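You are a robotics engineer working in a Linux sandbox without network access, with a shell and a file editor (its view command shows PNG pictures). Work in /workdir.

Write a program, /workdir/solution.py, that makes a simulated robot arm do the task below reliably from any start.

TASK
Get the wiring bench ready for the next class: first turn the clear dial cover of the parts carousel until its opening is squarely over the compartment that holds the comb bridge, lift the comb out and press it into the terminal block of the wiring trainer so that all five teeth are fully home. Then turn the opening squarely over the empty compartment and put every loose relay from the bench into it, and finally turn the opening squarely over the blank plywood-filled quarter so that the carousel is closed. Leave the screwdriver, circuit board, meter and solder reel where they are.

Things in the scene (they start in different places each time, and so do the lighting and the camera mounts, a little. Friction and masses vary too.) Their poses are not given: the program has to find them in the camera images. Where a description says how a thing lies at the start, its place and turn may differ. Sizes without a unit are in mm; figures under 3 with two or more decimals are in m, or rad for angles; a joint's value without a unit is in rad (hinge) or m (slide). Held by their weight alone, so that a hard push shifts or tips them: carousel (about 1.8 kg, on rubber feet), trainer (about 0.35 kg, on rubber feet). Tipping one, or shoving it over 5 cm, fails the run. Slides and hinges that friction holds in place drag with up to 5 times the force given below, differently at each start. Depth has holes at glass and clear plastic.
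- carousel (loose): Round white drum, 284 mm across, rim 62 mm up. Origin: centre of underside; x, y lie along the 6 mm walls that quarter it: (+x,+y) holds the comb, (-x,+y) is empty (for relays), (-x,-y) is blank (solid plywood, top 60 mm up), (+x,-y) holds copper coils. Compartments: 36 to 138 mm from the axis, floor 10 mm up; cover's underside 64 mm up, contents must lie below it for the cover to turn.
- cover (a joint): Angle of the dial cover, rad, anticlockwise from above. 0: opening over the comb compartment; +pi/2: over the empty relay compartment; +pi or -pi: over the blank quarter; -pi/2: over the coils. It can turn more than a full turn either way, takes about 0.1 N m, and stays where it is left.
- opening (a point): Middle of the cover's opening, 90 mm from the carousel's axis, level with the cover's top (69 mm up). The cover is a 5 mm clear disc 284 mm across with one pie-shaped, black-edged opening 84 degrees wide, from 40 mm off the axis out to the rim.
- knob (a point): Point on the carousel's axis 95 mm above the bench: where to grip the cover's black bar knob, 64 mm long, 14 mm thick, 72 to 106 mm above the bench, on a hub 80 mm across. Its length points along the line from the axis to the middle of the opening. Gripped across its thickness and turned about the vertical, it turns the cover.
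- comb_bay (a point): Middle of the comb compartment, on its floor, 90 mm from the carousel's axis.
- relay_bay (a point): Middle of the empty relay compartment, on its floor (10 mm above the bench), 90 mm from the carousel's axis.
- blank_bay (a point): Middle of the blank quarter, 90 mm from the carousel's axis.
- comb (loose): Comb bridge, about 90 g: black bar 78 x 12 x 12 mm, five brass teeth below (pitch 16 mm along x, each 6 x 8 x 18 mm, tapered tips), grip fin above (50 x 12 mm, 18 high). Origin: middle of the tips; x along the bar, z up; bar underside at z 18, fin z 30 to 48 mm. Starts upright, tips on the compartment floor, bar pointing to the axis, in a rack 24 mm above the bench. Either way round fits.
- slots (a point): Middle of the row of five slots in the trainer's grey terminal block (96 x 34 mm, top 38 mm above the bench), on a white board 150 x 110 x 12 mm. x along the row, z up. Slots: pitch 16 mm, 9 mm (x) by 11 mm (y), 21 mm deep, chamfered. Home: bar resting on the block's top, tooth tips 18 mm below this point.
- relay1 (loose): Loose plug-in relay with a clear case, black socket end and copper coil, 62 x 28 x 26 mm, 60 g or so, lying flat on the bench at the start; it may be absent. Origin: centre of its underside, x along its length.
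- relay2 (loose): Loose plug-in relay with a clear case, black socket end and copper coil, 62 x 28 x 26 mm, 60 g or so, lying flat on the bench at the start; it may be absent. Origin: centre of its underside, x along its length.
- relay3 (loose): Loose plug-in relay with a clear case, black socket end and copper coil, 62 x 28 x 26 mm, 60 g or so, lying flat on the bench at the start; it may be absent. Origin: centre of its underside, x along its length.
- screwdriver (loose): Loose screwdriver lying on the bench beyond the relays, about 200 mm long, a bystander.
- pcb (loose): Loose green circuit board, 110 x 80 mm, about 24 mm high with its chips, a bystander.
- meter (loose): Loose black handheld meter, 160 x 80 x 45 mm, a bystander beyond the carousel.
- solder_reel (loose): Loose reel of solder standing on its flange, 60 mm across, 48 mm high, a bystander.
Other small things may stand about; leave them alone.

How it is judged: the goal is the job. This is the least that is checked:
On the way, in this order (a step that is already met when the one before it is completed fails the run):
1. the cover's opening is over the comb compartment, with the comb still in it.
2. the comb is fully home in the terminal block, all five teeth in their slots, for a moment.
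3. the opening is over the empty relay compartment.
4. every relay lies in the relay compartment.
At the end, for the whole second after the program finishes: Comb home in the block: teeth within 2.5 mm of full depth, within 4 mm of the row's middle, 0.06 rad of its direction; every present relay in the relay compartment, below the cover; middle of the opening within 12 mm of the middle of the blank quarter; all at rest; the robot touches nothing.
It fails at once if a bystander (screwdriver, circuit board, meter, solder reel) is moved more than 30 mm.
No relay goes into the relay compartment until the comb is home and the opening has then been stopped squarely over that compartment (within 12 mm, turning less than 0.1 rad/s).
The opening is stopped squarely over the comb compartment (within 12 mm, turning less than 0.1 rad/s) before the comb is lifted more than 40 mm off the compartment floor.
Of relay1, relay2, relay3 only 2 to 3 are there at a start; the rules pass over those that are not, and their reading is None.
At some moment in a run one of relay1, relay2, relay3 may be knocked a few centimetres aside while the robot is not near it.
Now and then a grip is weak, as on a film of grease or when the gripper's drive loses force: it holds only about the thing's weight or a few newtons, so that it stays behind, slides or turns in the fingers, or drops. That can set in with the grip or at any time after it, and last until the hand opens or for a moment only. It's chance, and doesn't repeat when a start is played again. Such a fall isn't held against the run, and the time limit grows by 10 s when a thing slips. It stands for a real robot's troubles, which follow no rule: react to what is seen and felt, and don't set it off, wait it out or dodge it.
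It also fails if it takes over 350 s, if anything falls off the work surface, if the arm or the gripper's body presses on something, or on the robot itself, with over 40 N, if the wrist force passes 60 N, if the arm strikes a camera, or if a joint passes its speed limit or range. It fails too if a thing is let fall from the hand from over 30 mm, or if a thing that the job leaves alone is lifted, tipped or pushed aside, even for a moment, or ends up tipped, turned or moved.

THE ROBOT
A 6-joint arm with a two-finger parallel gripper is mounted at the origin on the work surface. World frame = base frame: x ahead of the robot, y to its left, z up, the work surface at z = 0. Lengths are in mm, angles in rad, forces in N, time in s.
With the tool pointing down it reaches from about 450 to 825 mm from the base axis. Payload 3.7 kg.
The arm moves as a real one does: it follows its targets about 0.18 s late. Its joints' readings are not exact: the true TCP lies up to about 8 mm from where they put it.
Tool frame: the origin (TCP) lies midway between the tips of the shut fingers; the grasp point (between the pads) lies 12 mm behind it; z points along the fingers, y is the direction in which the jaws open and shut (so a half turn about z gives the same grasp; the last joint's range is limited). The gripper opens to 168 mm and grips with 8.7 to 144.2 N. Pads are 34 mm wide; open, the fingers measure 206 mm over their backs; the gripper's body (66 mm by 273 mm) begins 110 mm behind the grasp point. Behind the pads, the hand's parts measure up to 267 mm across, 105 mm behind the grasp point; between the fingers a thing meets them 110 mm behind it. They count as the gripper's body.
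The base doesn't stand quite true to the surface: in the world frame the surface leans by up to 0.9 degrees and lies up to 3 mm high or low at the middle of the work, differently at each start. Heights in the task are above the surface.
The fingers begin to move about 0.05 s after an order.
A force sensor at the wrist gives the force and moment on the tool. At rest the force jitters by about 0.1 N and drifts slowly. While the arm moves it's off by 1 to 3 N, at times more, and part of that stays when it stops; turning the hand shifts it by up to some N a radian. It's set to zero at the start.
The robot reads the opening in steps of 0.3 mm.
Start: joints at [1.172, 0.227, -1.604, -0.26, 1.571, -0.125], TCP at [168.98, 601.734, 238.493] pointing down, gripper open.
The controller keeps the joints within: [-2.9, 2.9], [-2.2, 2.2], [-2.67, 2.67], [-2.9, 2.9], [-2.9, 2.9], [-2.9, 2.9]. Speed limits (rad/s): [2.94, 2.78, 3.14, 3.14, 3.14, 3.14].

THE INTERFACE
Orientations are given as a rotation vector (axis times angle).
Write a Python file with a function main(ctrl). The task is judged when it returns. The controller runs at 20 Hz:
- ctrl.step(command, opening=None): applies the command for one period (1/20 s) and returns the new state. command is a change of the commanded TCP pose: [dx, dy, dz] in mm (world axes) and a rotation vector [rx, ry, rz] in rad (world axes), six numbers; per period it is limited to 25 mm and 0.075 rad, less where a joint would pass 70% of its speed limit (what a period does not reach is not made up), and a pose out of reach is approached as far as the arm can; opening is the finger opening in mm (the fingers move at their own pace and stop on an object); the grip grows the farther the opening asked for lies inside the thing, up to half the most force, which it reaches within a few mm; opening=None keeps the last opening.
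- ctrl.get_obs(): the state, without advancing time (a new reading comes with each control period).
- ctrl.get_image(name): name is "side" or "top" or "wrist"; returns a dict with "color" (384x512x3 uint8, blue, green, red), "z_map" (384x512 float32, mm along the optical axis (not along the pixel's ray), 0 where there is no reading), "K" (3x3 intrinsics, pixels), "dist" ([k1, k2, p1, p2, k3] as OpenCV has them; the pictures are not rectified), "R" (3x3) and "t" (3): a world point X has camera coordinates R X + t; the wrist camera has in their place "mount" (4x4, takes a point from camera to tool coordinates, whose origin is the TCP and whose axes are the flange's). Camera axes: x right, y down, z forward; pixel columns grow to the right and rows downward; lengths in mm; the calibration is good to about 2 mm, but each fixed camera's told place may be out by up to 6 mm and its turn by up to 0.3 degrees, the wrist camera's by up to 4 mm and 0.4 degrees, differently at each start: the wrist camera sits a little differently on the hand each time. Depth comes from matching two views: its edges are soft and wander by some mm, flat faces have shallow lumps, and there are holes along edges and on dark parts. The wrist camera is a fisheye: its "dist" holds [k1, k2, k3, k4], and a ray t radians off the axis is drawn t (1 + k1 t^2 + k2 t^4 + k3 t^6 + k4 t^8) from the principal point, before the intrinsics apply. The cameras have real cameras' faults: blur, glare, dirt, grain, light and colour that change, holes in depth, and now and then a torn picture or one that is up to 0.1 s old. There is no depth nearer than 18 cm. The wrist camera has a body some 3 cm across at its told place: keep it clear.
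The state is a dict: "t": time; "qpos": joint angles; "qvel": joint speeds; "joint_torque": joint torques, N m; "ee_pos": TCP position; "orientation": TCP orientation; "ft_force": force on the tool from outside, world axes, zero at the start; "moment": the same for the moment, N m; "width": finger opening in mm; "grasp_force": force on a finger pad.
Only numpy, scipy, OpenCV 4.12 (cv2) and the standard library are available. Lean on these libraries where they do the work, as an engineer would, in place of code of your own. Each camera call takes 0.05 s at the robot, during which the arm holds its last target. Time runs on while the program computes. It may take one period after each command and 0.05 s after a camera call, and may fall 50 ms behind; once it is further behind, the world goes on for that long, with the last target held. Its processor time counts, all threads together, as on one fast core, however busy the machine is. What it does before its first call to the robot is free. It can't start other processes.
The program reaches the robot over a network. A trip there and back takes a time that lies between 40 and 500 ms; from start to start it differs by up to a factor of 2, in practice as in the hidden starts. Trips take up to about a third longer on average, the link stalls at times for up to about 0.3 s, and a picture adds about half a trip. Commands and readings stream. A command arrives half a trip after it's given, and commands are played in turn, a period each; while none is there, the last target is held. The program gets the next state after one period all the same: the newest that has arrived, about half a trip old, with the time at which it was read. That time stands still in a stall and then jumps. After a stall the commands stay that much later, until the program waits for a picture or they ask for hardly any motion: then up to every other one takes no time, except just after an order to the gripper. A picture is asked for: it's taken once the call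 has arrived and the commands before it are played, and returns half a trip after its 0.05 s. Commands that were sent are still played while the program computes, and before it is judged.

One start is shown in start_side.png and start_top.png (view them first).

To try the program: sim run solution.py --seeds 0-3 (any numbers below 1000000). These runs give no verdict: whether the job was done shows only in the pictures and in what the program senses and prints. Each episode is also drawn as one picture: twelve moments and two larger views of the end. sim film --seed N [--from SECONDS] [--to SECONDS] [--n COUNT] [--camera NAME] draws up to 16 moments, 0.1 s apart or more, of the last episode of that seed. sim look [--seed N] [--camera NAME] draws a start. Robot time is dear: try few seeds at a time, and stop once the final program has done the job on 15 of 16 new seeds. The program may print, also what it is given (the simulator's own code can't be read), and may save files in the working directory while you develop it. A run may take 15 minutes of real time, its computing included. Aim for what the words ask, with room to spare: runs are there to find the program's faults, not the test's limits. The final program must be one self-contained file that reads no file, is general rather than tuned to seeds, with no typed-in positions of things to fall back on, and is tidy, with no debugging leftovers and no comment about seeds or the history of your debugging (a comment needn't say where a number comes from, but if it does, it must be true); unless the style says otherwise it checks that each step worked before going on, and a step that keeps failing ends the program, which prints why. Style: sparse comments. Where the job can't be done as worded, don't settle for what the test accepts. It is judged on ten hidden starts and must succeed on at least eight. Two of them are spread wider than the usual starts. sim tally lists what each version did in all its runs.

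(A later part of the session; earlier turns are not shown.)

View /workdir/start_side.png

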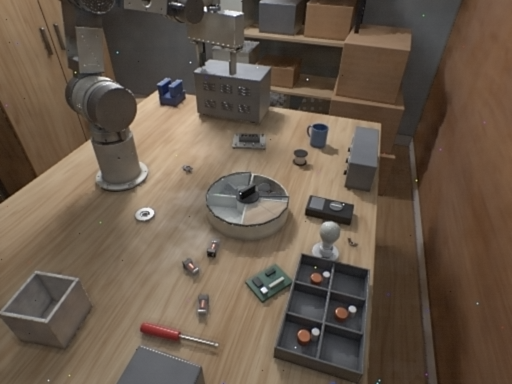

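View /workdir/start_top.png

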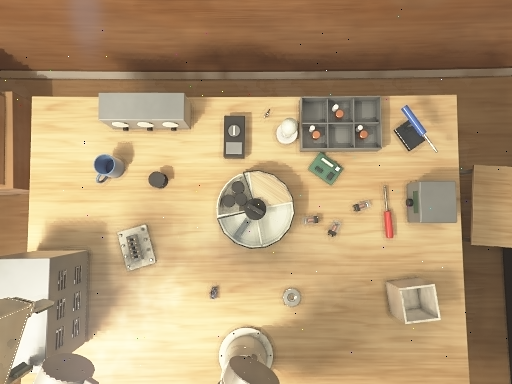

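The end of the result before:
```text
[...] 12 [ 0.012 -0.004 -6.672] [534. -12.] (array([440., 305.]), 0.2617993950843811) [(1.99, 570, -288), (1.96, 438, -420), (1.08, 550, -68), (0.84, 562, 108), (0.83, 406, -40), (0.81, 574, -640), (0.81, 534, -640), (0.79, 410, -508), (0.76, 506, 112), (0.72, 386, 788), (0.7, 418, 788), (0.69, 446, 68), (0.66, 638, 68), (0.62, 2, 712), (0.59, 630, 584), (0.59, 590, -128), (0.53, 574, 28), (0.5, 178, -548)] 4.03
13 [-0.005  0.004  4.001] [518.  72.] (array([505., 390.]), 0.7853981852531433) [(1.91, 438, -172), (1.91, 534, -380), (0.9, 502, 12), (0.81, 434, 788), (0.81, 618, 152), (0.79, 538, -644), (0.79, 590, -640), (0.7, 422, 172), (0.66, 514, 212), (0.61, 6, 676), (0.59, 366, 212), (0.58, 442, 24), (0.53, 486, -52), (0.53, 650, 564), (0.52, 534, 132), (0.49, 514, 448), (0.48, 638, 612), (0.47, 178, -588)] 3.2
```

```bash
cd /workdir; cat > src/b_arm.py <<'E'

# ---------------------------------------------------------------- arm

PERIOD = 0.05
SHOULDER_OFFSET = 78.0
WRIST_RANGE = 2.8


def base_angle(xy):
    return np.arctan2(xy[1], xy[0]) - np.arcsin(SHOULDER_OFFSET / np.hypot(xy[0], xy[1]))


def wrist_angle(xy, yaw):
    """Last joint's value with the tool pointing down at xy."""
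    return base_angle(xy) - yaw


def easy_yaw(xy, yaw, period=PI):
    """The equivalent of yaw that leaves the last joint nearest its middle."""
    return base_angle(xy) + wrap(yaw - base_angle(xy), period)


class Arm:
    """Keeps the commanded pose: position, yaw (not wrapped) and a lean from the vertical."""

    def __init__(self, ctrl):
        self.ctrl = ctrl
        self.obs = ctrl.get_obs()
        self.pos = np.array(self.obs["ee_pos"], float)
        turn = Rotation.from_rotvec(self.obs["orientation"])
        x = turn.apply([1, 0, 0])
        self.yaw = easy_yaw(self.pos, np.arctan2(x[1], x[0]), 2 * PI)
        self.lean = (turn * down(self.yaw).inv()).as_rotvec()
        self.level = np.zeros(3)
        self.mount = None

    def rotation(self):
        return Rotation.from_rotvec(self.lean) * down(self.yaw)

    def tool(self):
        pose = np.eye(4)
        pose[:3, :3] = Rotation.from_rotvec(self.obs["orientation"]).as_matrix()
        pose[:3, 3] = self.obs["ee_pos"]
        return pose

    def step(self, pos=None, yaw=None, lean=None, opening=None):
        old_pos, old_turn = self.pos, self.rotation()
        self.pos = self.pos if pos is None else np.array(pos, float)
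        self.yaw = self.yaw if yaw is None else yaw
        self.lean = self.lean if lean is None else np.array(lean, float)
        command = np.r_[self.pos - old_pos, (self.rotation() * old_turn.inv()).as_rotvec()]
        self.obs = self.ctrl.step(command, opening)
        return self.obs

    def wait(self, seconds):
        for _ in range(round(seconds / PERIOD)):
            self.step()

    def settle(self):
        """Wait until the readings show the arm at rest."""
        since, calm = self.obs["t"], 0
        for _ in range(60):
            o = self.step()
            near = np.linalg.norm(o["ee_pos"] - self.pos) < 3 or o["t"] > since + 1.2
            calm = calm + 1 if near and np.abs(o["qvel"]).max() < 0.012 and o["t"] > since + 0.35 else 0
            if calm >= 2:
                return

    def move(self, pos=None, yaw=None, lean=None, speed=300.0, spin=1.1, opening=None, watch=None):
        """Smooth move, arcing round the base. Stops and returns False as soon as watch() is true."""
        p0, y0, l0 = self.pos, self.yaw, self.lean
        p1 = p0 if pos is None else np.asarray(pos, float)
        y1 = y0 if yaw is None else yaw
        l1 = self.level if lean is None else np.asarray(lean, float)
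        a, b = (np.array([np.hypot(p[0], p[1]), np.arctan2(p[1], p[0]), p[2]]) for p in (p0, p1))
        length = np.linalg.norm((b - a) * [1, max(a[0], b[0]), 1])
        turn = max(np.hypot(y1 - y0, np.linalg.norm(l1 - l0)), abs(y1 - y0 - b[1] + a[1]) / 1.5)
        cruise = max(length / speed, turn / spin)
        ramp = min(0.15 + cruise, 0.5)
        count = int(np.ceil((max(cruise, ramp) + ramp) / PERIOD))
        t = (np.arange(count) + 0.5) * PERIOD
        rate = np.sin(np.minimum(np.minimum(t, t[::-1]) / ramp, 1) * PI / 2) ** 2
        for s in np.cumsum(rate) / rate.sum():
            r, bearing, z = a + s * (b - a)
            self.step(np.r_[r * unit(bearing), z], y0 + s * (y1 - y0), l0 + s * (l1 - l0), opening)
            opening = None
            if watch is not None and watch():
                return False
        return True

    def look(self, name="wrist"):
        if name != "wrist":
            return View(name, self.ctrl.get_image(name))
        self.settle()
        image = self.ctrl.get_image(name)
        self.step()
        if self.mount is None:
            self.mount = np.array(image["mount"], float)
        return View(name, image, self.tool(), self.mount)
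E
cat > survey.txt <<'E'

import pickle
def main(ctrl):
    np.set_printoptions(precision=3,suppress=True)
    arm=Arm(ctrl); LOG=[]; V=[]
    st=arm.step
    def step(*a,**k):
        o=st(*a,**k); LOG.append((o,arm.pos,arm.yaw)); return o
    arm.step=step
    top,side=arm.look('top'),arm.look('side')
    key=int(top.color.sum())
    b=Bench.fit(top.cloud()[::3,::3]); arm.level=b.tilt().as_rotvec()
    c=spot_carousel(top,b); t,ty=spot_trainer(top,b); r=spot_relays(top,side,b)
    print(arm.obs['t'],ctrl.get_obs()['t'])
    def snap(tag):
        v=arm.look(); V.append((tag,dict(color=v.color,z_map=v.depth,K=v.K,dist=v.dist,mount=arm.mount),v.tool)); print(tag,arm.obs['t'],arm.obs['ee_pos']-arm.pos,arm.obs['qpos'],arm.obs['ft_force'])
    arm.move(arm.pos+[0,0,70])
    y=easy_yaw(t,ty)
    arm.move(b.at(t,300),y); arm.move(b.at(t,90),opening=60); snap('tr0')
    y2=y+PI*np.sign(wrist_angle(t,y))
    if abs(wrist_angle(t,y2))>2.8: y2=y+PI/2
    arm.move(yaw=y2); snap('tr1')
    arm.move(b.at(t,200),opening=168)
    y=base_angle(c)
    arm.move(b.at(c,200),y); snap('c_hi')
    arm.move(b.at(c,130),y+1.57); snap('c0')
    arm.move(yaw=y); snap('c1')
    arm.move(yaw=y-1.57); snap('c2')
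    for k in range(2):
        p=r[k][1]
        arm.move(b.at(p,130),base_angle(p)); snap('r%d'%k)
    arm.move(b.at(p,60)); snap('rlow')
    pickle.dump(dict(V=V,LOG=LOG,bench=b.coef,c=c,t=(t,ty),r=r),open('d/v_%d.pkl'%key,'wb')); print('FILE','d/v_%d.pkl'%key)
E
cat src/a_base.py src/b_arm.py survey.txt > p2.py; time sim run p2.py --seeds 9-11 | tee o.txt; python3 - <<'E'
import re,os
t=open('o.txt').read()
for s,f in re.findall(r'seed (\d+): .*?FILE (\S+)',t,re.S): os.rename(f,f'd/survey{s}.pkl')
E
```

```text
seed 9: ran (34.05 s, 2.27 s of it while the program computed)
  peaks (forces smoothed over 0.04 s; joint_speed as a share of its limit): {'wrist_N': 3.32, 'joint_speed': 0.34}
  printed:
    0.0 2.9333
    tr0 7.7583 [0.131 0.226 0.64 ] [ 0.613  0.383 -1.922 -0.724  1.571 -0.303] [-0.041 -0.228 -0.451]
    tr1 10.8667 [0.097 0.169 0.511] [ 0.613  0.383 -1.92  -0.721  1.572 -1.874] [-0.164 -0.021 -0.376]
    c_hi 15.8333 [0.075 0.338 0.468] [-0.132  0.268 -1.681 -0.371  1.564  0.006] [-0.242 -0.282 -0.037]
    c0 18.8833 [0.123 0.163 0.611] [-0.134  0.365 -1.791 -0.577  1.565 -1.565] [-0.151 -0.179 -0.3  ]
    c1 22.0083 [0.009 0.196 0.284] [-0.133  0.365 -1.792 -0.579  1.564  0.006] [-0.553  0.003 -0.495]
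    c2 25.125 [0.089 0.186 0.53 ] [-0.133  0.365 -1.79  -0.576  1.563  1.576] [-0.813 -0.279 -0.14 ]
    r0 28.525 [0.134 0.237 0.504] [-0.93   0.275 -1.906 -0.611  1.56   0.009] [-0.773 -0.388 -0.265]
    r1 30.675 [0.061 0.102 0.492] [-0.639  0.157 -2.061 -0.644  1.561  0.009] [-0.577 -0.413 -0.198]
    rlow 32.525 [0.139 0.157 0.645] [-0.64   0.324 -2.136 -0.886  1.56   0.008] [-0.654 -0.297 -0.635]
    FILE d/v_112069123.pkl
seed 10: ran (32.13 s, 1.16 s of it while the program computed)
  peaks (forces smoothed over 0.04 s; joint_speed as a share of its limit): {'wrist_N': 2.79, 'joint_speed': 0.45}
  printed:
    0.0 1.7583
    tr0 6.9083 [0.244 0.437 0.695] [ 0.493  0.389 -1.871 -0.685  1.584 -0.031] [-0.263  0.108  0.033]
    tr1 9.95 [0.175 0.408 0.532] [ 0.492  0.39  -1.87  -0.683  1.585 -1.602] [-0.223 -0.158 -0.455]
    c_hi 14.7333 [0.216 0.529 0.523] [-0.223 -0.193 -2.133 -0.358  1.577 -0.006] [ 0.047  0.381 -0.141]
    c0 17.7833 [0.184 0.325 0.559] [-0.224 -0.07  -2.274 -0.62   1.578 -1.576] [-0.342 -0.338 -0.297]
    c1 20.8167 [0.119 0.439 0.387] [-0.223 -0.07  -2.275 -0.622  1.577 -0.005] [ 0.007 -0.054  0.347]
    c2 23.8667 [0.186 0.409 0.552] [-0.222 -0.07  -2.273 -0.62   1.576  1.566] [ 0.218 -0.39  -0.265]
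    r0 26.5917 [0.163 0.37  0.619] [-0.693  0.285 -1.882 -0.583  1.57   0.001] [ 0.302 -0.119 -0.131]
    r1 28.7167 [0.212 0.439 0.503] [-0.872  0.052 -2.16  -0.629  1.568  0.003] [ 0.331  0.156 -0.215]
    rlow 30.6333 [0.208 0.333 0.679] [-0.873  0.23  -2.246 -0.894  1.568  0.003] [0.289 0.06  0.05 ]
    FILE d/v_86029813.pkl
seed 11: ran (33.71 s, 2.35 s of it while the program computed)
  peaks (forces smoothed over 0.04 s; joint_speed as a share of its limit): {'wrist_N': 22.24, 'joint_speed': 0.43}
  printed:
    0.0 2.9583
    tr0 8.375 [0.23  0.435 0.658] [ 0.355  0.04  -2.378 -0.849  1.564 -0.037] [-0.037 -0.774 -0.112]
    tr1 11.3333 [0.148 0.407 0.505] [ 0.354  0.04  -2.377 -0.847  1.565 -1.609] [ 0.22  -0.482  0.159]
    c_hi 16.0 [0.182 0.48  0.588] [-0.287 -0.025 -2.016 -0.426  1.565  0.006] [0.039 0.121 0.347]
    c0 19.0917 [0.209 0.399 0.602] [-0.288  0.1   -2.136 -0.67   1.567 -1.565] [-0.035 -0.174  0.209]
    c1 22.05 [0.116 0.44  0.392] [-0.288  0.1   -2.137 -0.673  1.565  0.005] [-0.353  0.208  0.076]
    c2 24.9917 [0.194 0.409 0.608] [-0.287  0.101 -2.135 -0.67   1.564  1.576] [-0.354  0.127  0.153]
    r0 27.675 [0.234 0.481 0.632] [-0.743  0.415 -1.716 -0.568  1.568  0.003] [-0.066 -0.217  0.194]
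    r1 29.6417 [0.183 0.388 0.499] [-0.66   0.254 -1.944 -0.635  1.568  0.003] [-0.508 -0.177  0.551]
    rlow 32.1833 [2.718 2.021 2.211] [-0.659  0.407 -2.011 -0.857  1.574  0.001] [-6.265 10.739 19.008]
    FILE d/v_120957316.pkl
seed 9 drawn, picture: /workdir/pics/film_18_9.png
seed 10 drawn, picture: /workdir/pics/film_18_10.png
seed 11 drawn, picture: /workdir/pics/film_18_11.png
3 run

real	1m9.059s
user	0m0.074s
sys	0m0.012s
```

```bash
cd /workdir; cat > lib.py <<'E'
import glob,pickle
for f in sorted(glob.glob('src/*.py')): exec(open(f).read())
np.set_printoptions(precision=3,suppress=True,linewidth=150)
def hcol(v,b,lo=-15,hi=110):
    h=b.height(v.cloud()); c=cv2.applyColorMap(np.clip((np.nan_to_num(h)-lo)/(hi-lo)*255,0,255).astype(np.uint8),cv2.COLORMAP_TURBO); c[v.depth==0]=0; return c
def survey(s):
    D=pickle.load(open(f'd/survey{s}.pkl','rb')); return D,Bench(D['bench']),{t:View('wrist',im,T) for t,im,T in D['V']}
def tile(I,n):
    I=list(I)
    while len(I)%n: I.append(I[0]*0)
    return np.vstack([np.hstack(I[i:i+n]) for i in range(0,len(I),n)])
E
python3 - <<'E'
exec(open('lib.py').read())
for s in (9,10,11):
    D,b,V=survey(s)
    cv2.imwrite(f'm{s}.png',tile([x for k in ('tr0','tr1','c_hi','c1','r0','rlow') for x in (V[k].color,hcol(V[k],b))],4))
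E
```

View /workdir/m10.png

View /workdir/m11.png

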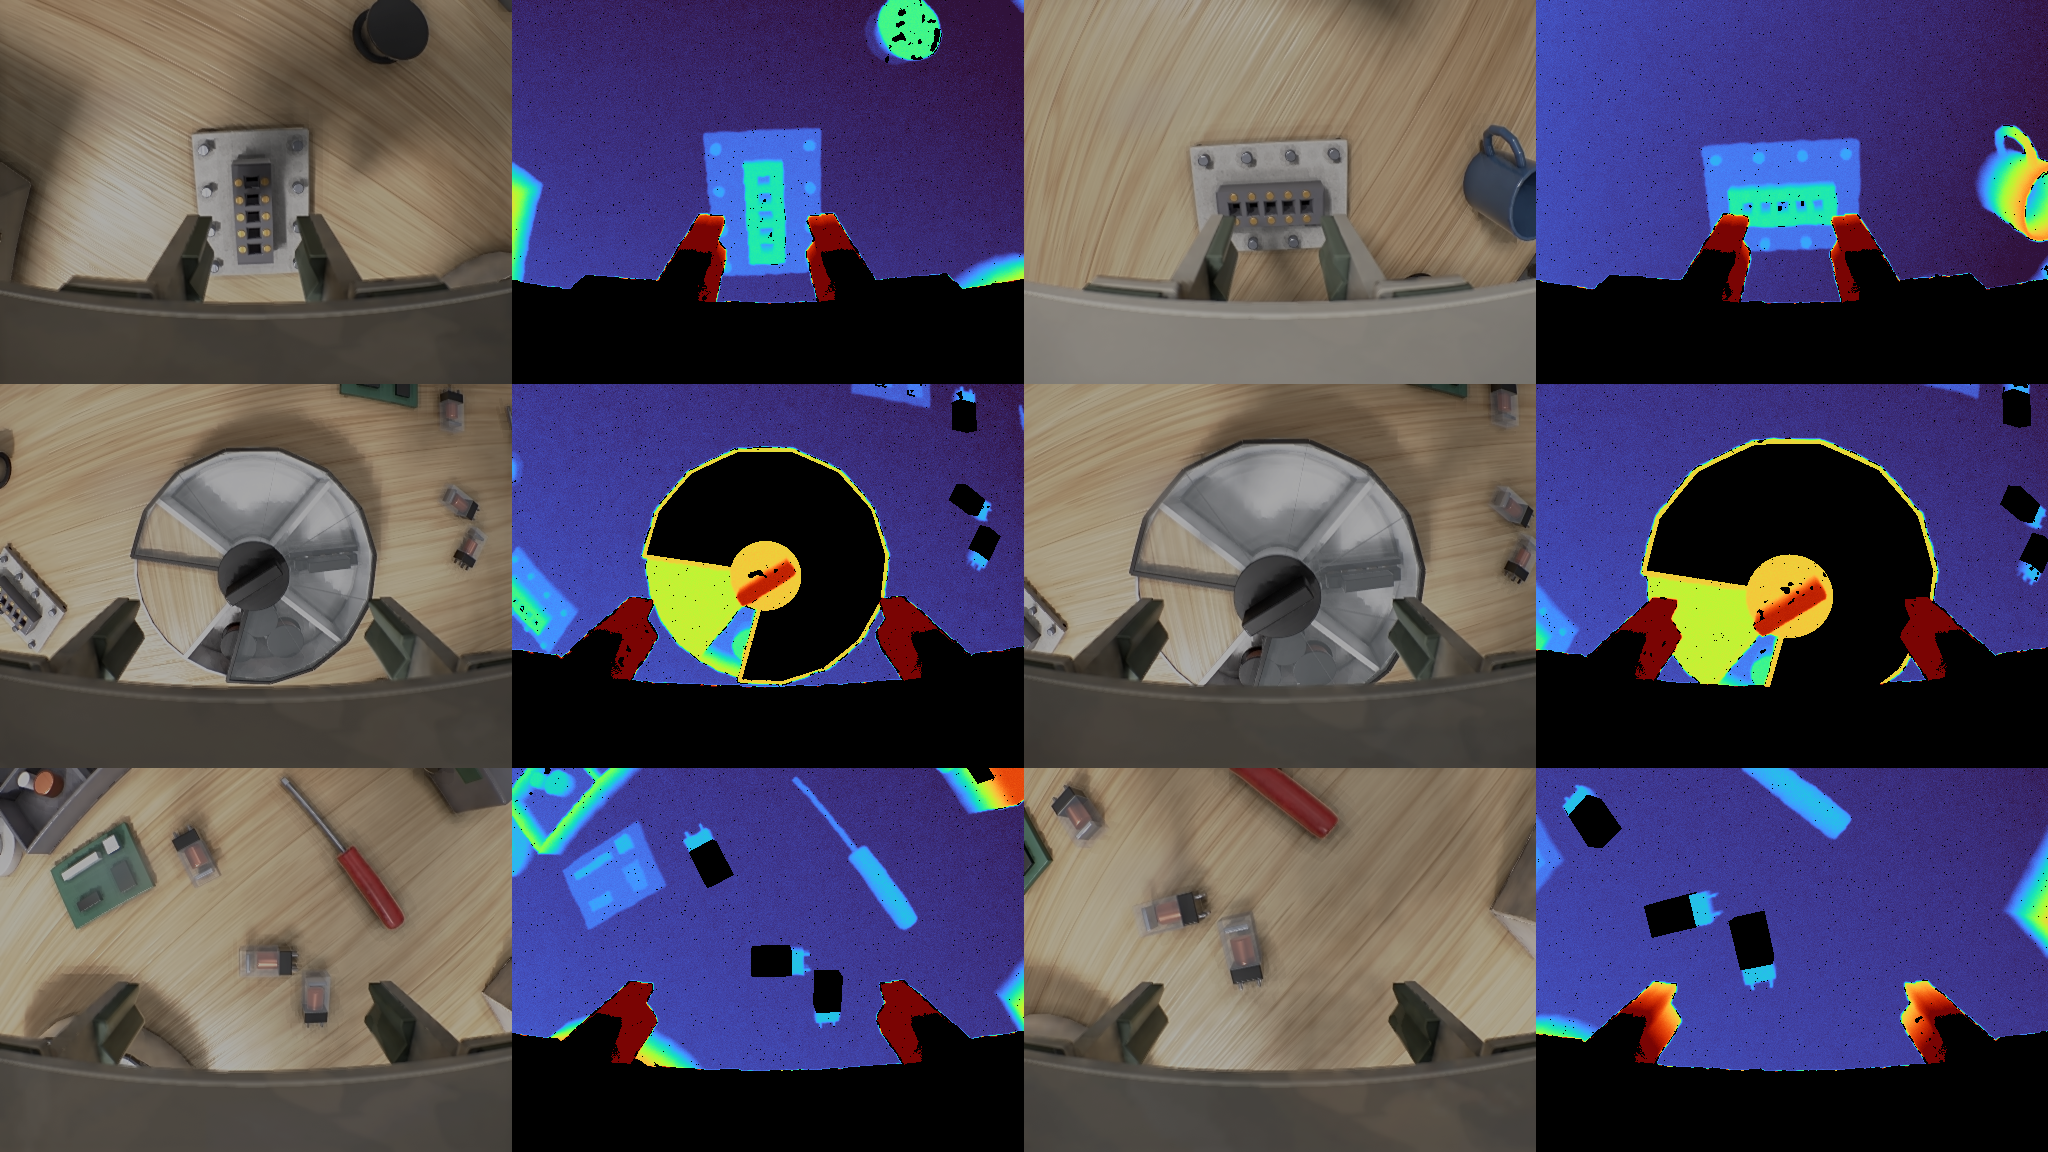

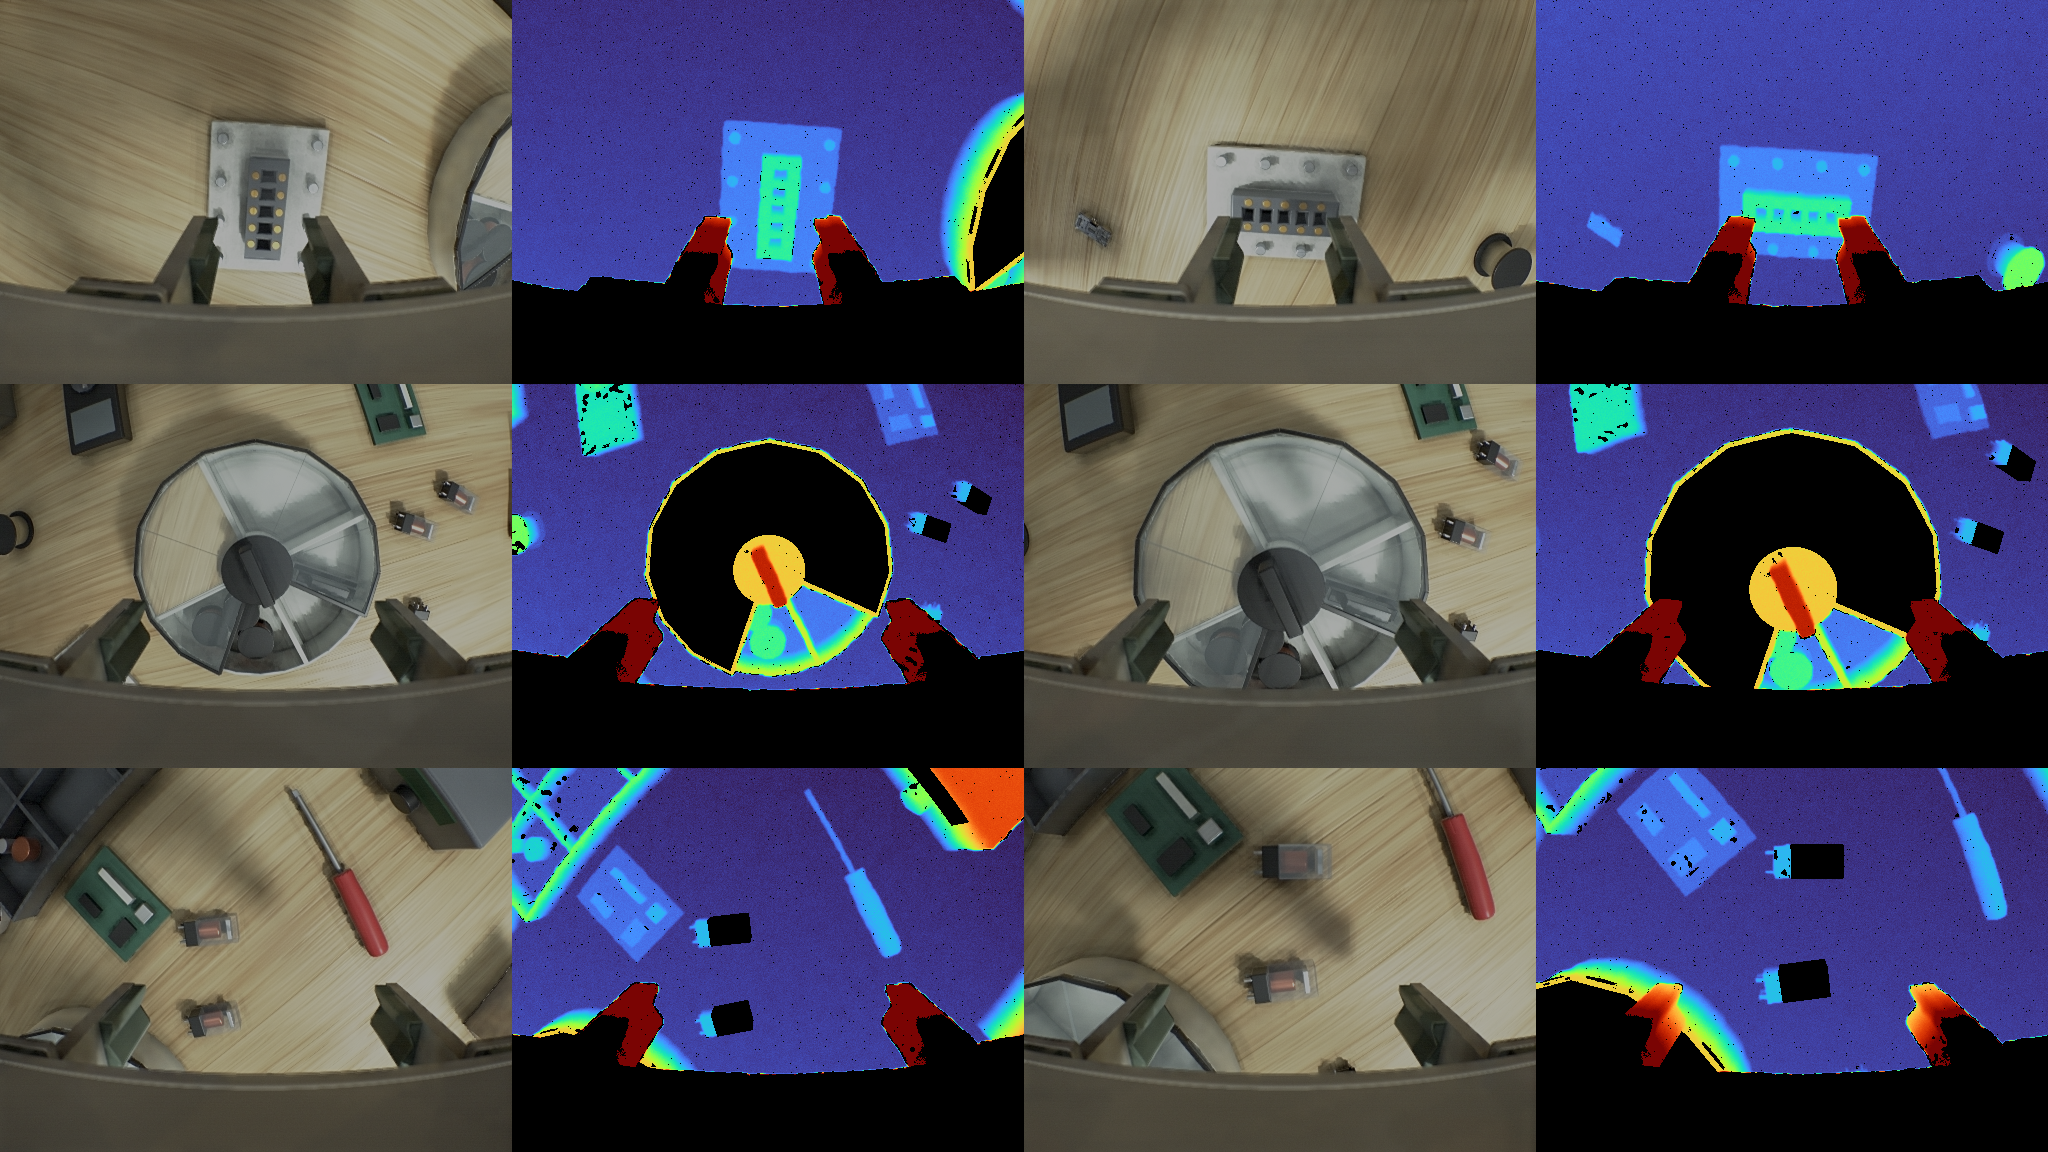

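```bash
cd /workdir; python3 - <<'E'
exec(open('lib.py').read())
I=[]
for s in (9,10,11):
    D,b,V=survey(s)
    print(s,b.coef,D['c'],D['t'])
    for k,v in V.items():
        P=v.cloud(); bb=Bench.fit(P[::2,::2],b.coef,(12,6,3,2))
        h=bb.height(P); 
        print(k,bb.coef[:2]*1000,bb.z(v.tool[:2,3])-b.z(v.tool[:2,3]),np.nanstd(h[np.abs(h)<4]))
        if k in('tr0','c_hi'):
            I.append(hcol(v,bb,-4,4))
    # fingers in tool frame
    v=V['tr0']; P=(v.cloud()-v.tool[:3,3])@v.tool[:3,:3]
    m=(P[...,2]<12)&(np.abs(P[...,0])<40)&(np.abs(P[...,1])<70)
    for sg in(-1,1):
        q=P[m&(P[...,1]*sg>0)]; print('finger',np.percentile(q,[2,50,98],axis=0).T.round(1).tolist())
cv2.imwrite('m.png',tile(I,3))
# kinematics
Q=[];X=[]
for s in (9,10,11):
    D,b,V=survey(s)
    for o,_,_ in D['LOG']: Q.append(o['qpos']);X.append(np.r_[o['ee_pos'],o['orientation']])
Q=np.array(Q);X=np.array(X)
r=X[:,0]*np.cos(Q[:,0])+X[:,1]*np.sin(Q[:,0]); t=-X[:,0]*np.sin(Q[:,0])+X[:,1]*np.cos(Q[:,0])
a1=Q[:,1];a2=a1-Q[:,2];a3=a2+Q[:,3]
Z=Rotation.from_rotvec(X[:,3:]).apply([0,0,1]); zr=Z[:,0]*np.cos(Q[:,0])+Z[:,1]*np.sin(Q[:,0]); zt=-Z[:,0]*np.sin(Q[:,0])+Z[:,1]*np.cos(Q[:,0])
n=len(Q);o=np.ones(n);z=o*0
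A=np.r_[np.c_[np.sin(a1),np.sin(a2),np.sin(a3),zr,z,z],np.c_[np.cos(a1),np.cos(a2),np.cos(a3),Z[:,2],o,z],np.c_[z,z,z,zt,z,o]]
y=np.r_[r,X[:,2],t]; c=np.linalg.lstsq(A,y,rcond=None)[0]; print(c,np.std(A@c-y))
D,b,V=survey(10)
cv2.imwrite('m2.png',tile([cv2.resize(x,(800,600),interpolation=cv2.INTER_CUBIC) for x in (V['tr0'].color[120:300,136:376],V['c1'].color[120:300,200:440],V['rlow'].color[80:260,80:320],V['c0'].color[40:310,76:436])],2))
E
```

View /workdir/m.png

View /workdir/m2.png

```text
9 [-0.009 -0.006  2.122] [622.  -8.] (array([440., 405.]), 0.9162978529930115)
tr0 [-21.766  -5.61 ] -0.8687860591187251 0.7865925621193188
tr1 [-25.71   -4.031] -0.47709888926662636 0.7605825681252955
c_hi [-18.635   1.071] -1.1613717800872534 0.9425152876858403
c0 [-19.809   5.728] -1.1954238950585783 0.8221581608272382
c1 [-18.572   1.117] -1.1312000988936282 0.8703101658939537
c2 [-23.098  -0.177] -1.3527144758043006 0.8486157844282699
r0 [-11.197   5.   ] -0.9225848196778073 0.8167648711282869
r1 [-14.263   3.681] -0.45877459147661526 0.8100316617006955
rlow [-15.384   5.05 ] -1.4029286230509617 0.7577942312132414
finger [[-14.2, 16.2, 17.8], [-47.2, -31.1, -27.0], [-60.4, -37.2, -2.1]]
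finger [[-16.0, 15.9, 17.7], [32.2, 36.3, 53.5], [-60.2, -36.1, 1.7]]
10 [-0.011  0.009  9.244] [470. -24.] (array([495., 360.]), 0.5235987901687622)
tr0 [-27.787   7.713] -10.291784263354362 0.7881337854523368
tr1 [-26.361   3.068] -9.585506516703276 0.778791005125284
c_hi [-20.694  18.169] -7.793540112952237 0.9062767394446751
c0 [-24.327  14.214] -7.68383892997508 0.8290150854901924
c1 [-21.292  18.246] -7.666664354514321 0.8223441979407843
c2 [-17.382  15.119] -7.743241753311939 0.8428781814396735
r0 [-14.017  21.815] -7.354719556084192 0.8375806289956639
r1 [-11.104  21.878] -6.748799048589814 0.8164149049209598
rlow [-12.2    23.334] -7.3964768642960905 0.7543630605020065
finger [[-19.6, 12.9, 14.8], [-53.4, -35.9, -31.9], [-63.4, -36.9, 3.3]]
finger [[-17.7, 13.1, 15.3], [28.0, 32.3, 48.0], [-63.1, -37.4, 1.9]]
11 [ 0.003 -0.006 -3.506] [522. -76.] (array([405., 230.]), 0.39269909262657166)
tr0 [-9.302 -9.683] -7.50228365857173 0.7805258146812176
tr1 [-1.782 -3.02 ] -6.6848263862138255 0.7767272664631664
c_hi [-7.806 -0.133] -7.600812517756124 0.9106624781620218
c0 [0.566 0.95 ] -7.45392876148833 0.8421824223088409
c1 [-7.931 -0.096] -7.453459900411726 0.8370218406412787
c2 [-8.804  8.509] -7.553684267990605 0.8797207981210491
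r0 [-4.153  5.368] -8.504219241342732 0.862230172284237
r1 [-5.045  4.122] -7.88933028782086 0.8359564548102255
rlow [-5.103  4.353] -7.952202590326406 0.7792640813277599
finger [[-19.8, 12.2, 14.1], [-48.3, -32.2, -27.8], [-63.5, -37.8, 1.8]]
finger [[-21.5, 11.8, 14.4], [32.0, 36.3, 52.6], [-64.1, -38.2, 2.8]]
[334.6  325.74 230.16 313.39 309.58  78.  ] 1.7891579855141354e-13
```

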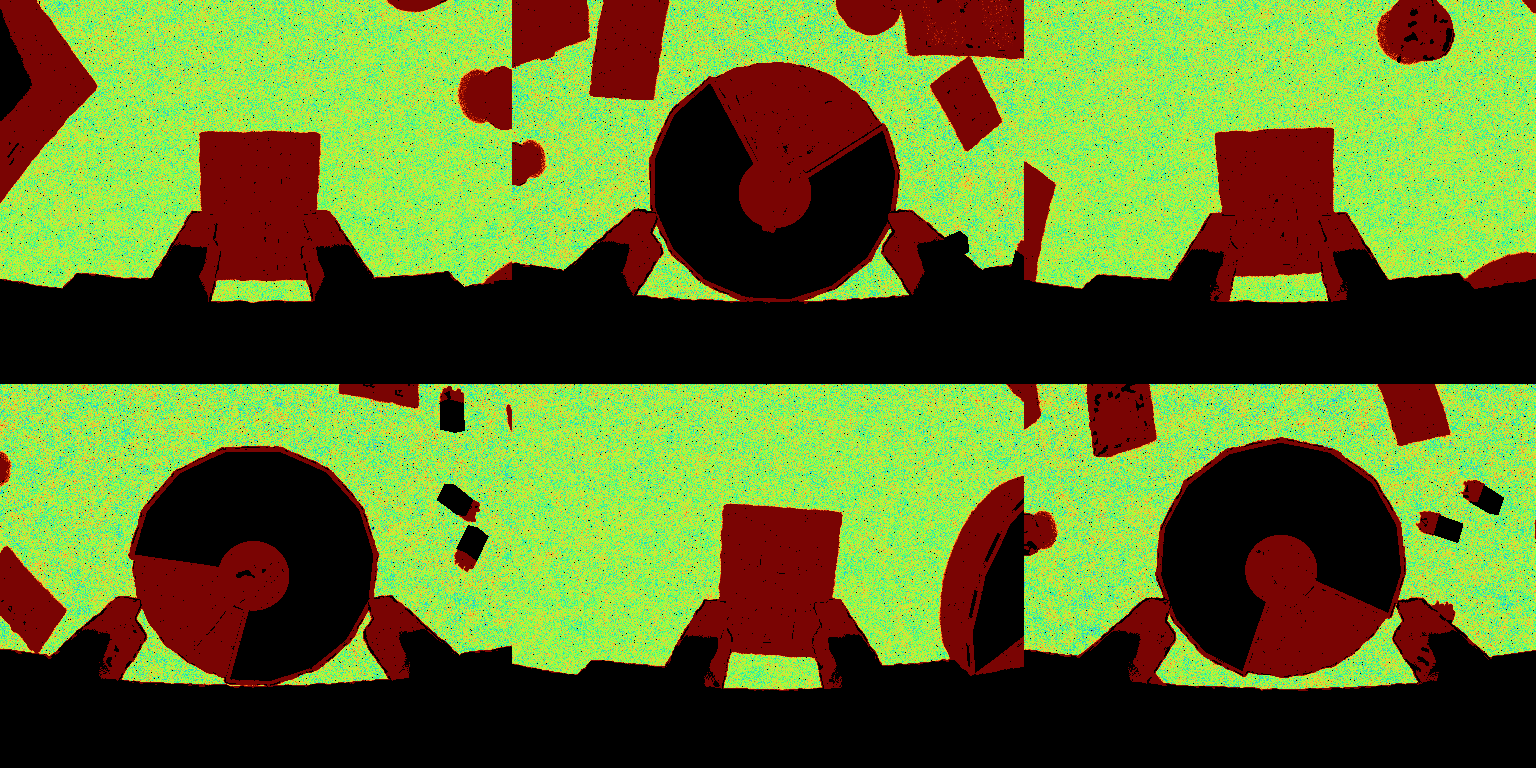

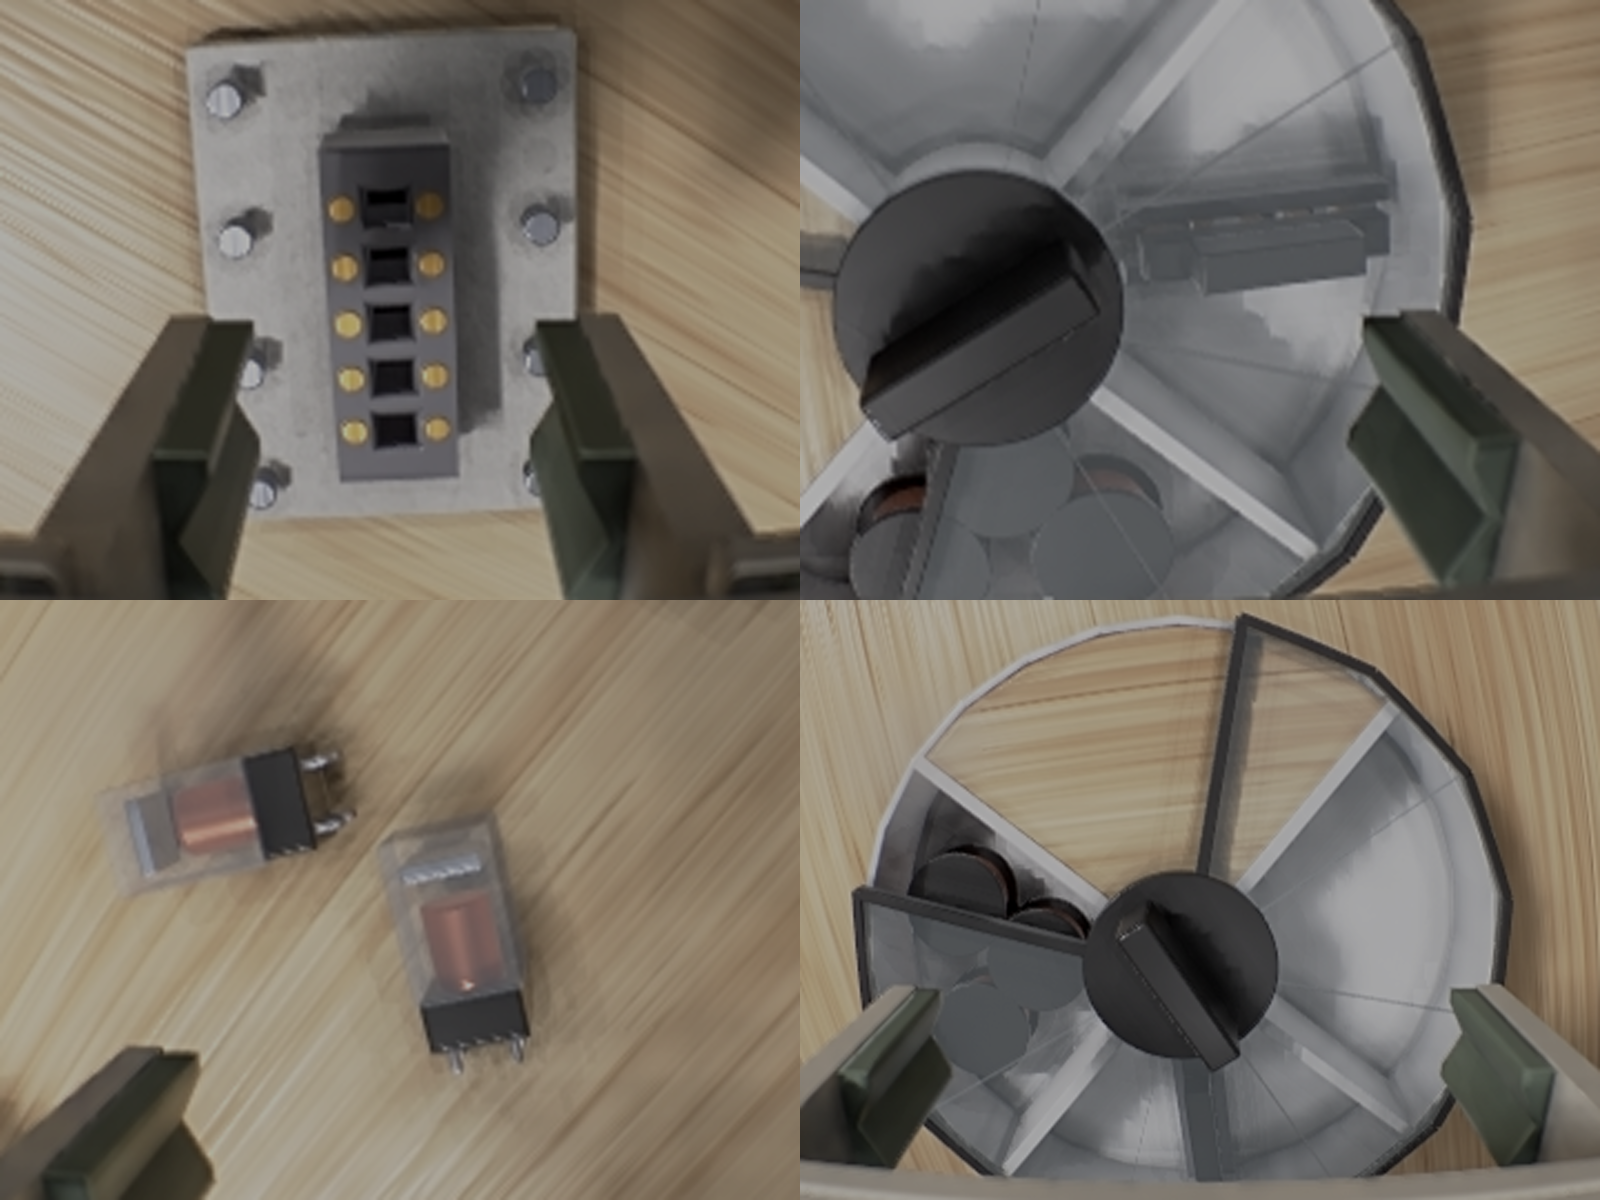

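```bash
cd /workdir; cat >> lib.py <<'E'
def scatter(pts,lim,sc=6,col=None,grid=10):
    (x0,x1),(y0,y1)=lim; im=np.full((int((y1-y0)*sc),int((x1-x0)*sc),3),255,np.uint8)
    for g in range(int(np.ceil(x0/grid))*grid,int(x1),grid): im[:,int((g-x0)*sc)]=200 if g else 100
    for g in range(int(np.ceil(y0/grid))*grid,int(y1),grid): im[min(im.shape[0]-1,int((y1-g)*sc))]=200 if g else 100
    for i,p in enumerate(pts):
        cv2.circle(im,(int((p[0]-x0)*sc),int((y1-p[1])*sc)),1,(200,0,0) if col is None else tuple(int(c) for c in col[i]),-1)
    return im
def ortho(v,b,c,half,step,h,pic=None,a=0):
    g=Grid((0,0),half,step); xy=g.xy@rot2(a).T+c
    return v.sample(v.color if pic is None else pic,b.at(xy,h))[::-1]
def gridl(im,step,g=10):
    im=np.nan_to_num(im).astype(np.uint8).copy(); n=im.shape[0]//2
    for k in range(-30,31):
        p=int(round(n+k*g/step))
        if 0<=p<im.shape[0]: im[p,::4]=(0,0,255) if k==0 else (0,255,0); im[::4,p]=(0,0,255) if k==0 else (0,255,0)
    return im
E
python3 - <<'E'
exec(open('lib.py').read())
D,b,V=survey(10)
I=[]
v=V['tr0']; P=((v.cloud()-v.tool[:3,3])@v.tool[:3,:3]); m=(P[...,2]<12); P=P[m]
I.append(scatter(P[:,1:]*[1,-1],((-70,70),(-10,90)),5,v.color[m])); I.append(scatter(P[:,[0,2]]*[1,-1],((-70,70),(-10,90)),5,v.color[m]))
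bb=Bench.fit(v.cloud(),b.coef); t,ty=D['t']; P=v.cloud(); h=bb.height(P); L=(bb.foot(P)-t)@rot2(ty); m=(np.abs(L).max(-1)<80)&(h<60)
I.append(scatter(np.c_[L[m][:,1],h[m]],((-70,70),(-10,90)),5,v.color[m]))
v=V['c0'];bb=Bench.fit(v.cloud(),b.coef); P=v.cloud(); h=bb.height(P); L=(bb.foot(P)-D['c']); r=np.linalg.norm(L,axis=-1); m=(r<160)
I.append(scatter(np.c_[r[m],h[m]],((10,150),(15,115)),5,v.color[m]))
cv2.imwrite('m.png',tile(I,2))
I=[]
v=V['rlow'];bb=Bench.fit(v.cloud(),b.coef); c=D['r'][1][1]
for h in (0,26):
    I.append(gridl(ortho(v,bb,c,50,0.2,h),0.2)); I.append(gridl(ortho(v,bb,c,50,0.2,h,hcol(v,bb,-5,35)),0.2))
v=V['tr0'];bb=Bench.fit(v.cloud(),b.coef)
I.append(gridl(ortho(v,bb,t,50,0.2,38,a=ty),0.2));I.append(gridl(ortho(v,bb,t,50,0.2,38,hcol(v,bb,25,45),a=ty),0.2))
v=V['c0'];bb=Bench.fit(v.cloud(),b.coef)
I.append(gridl(ortho(v,bb,D['c'],150,0.6,70),0.6,20));I.append(gridl(ortho(v,bb,D['c'],150,0.6,70,hcol(v,bb,50,80)),0.6,20))
cv2.imwrite('m2.png',tile([i[:499,:499] for i in I],4))
E
```

View /workdir/m.png

View /workdir/m2.png

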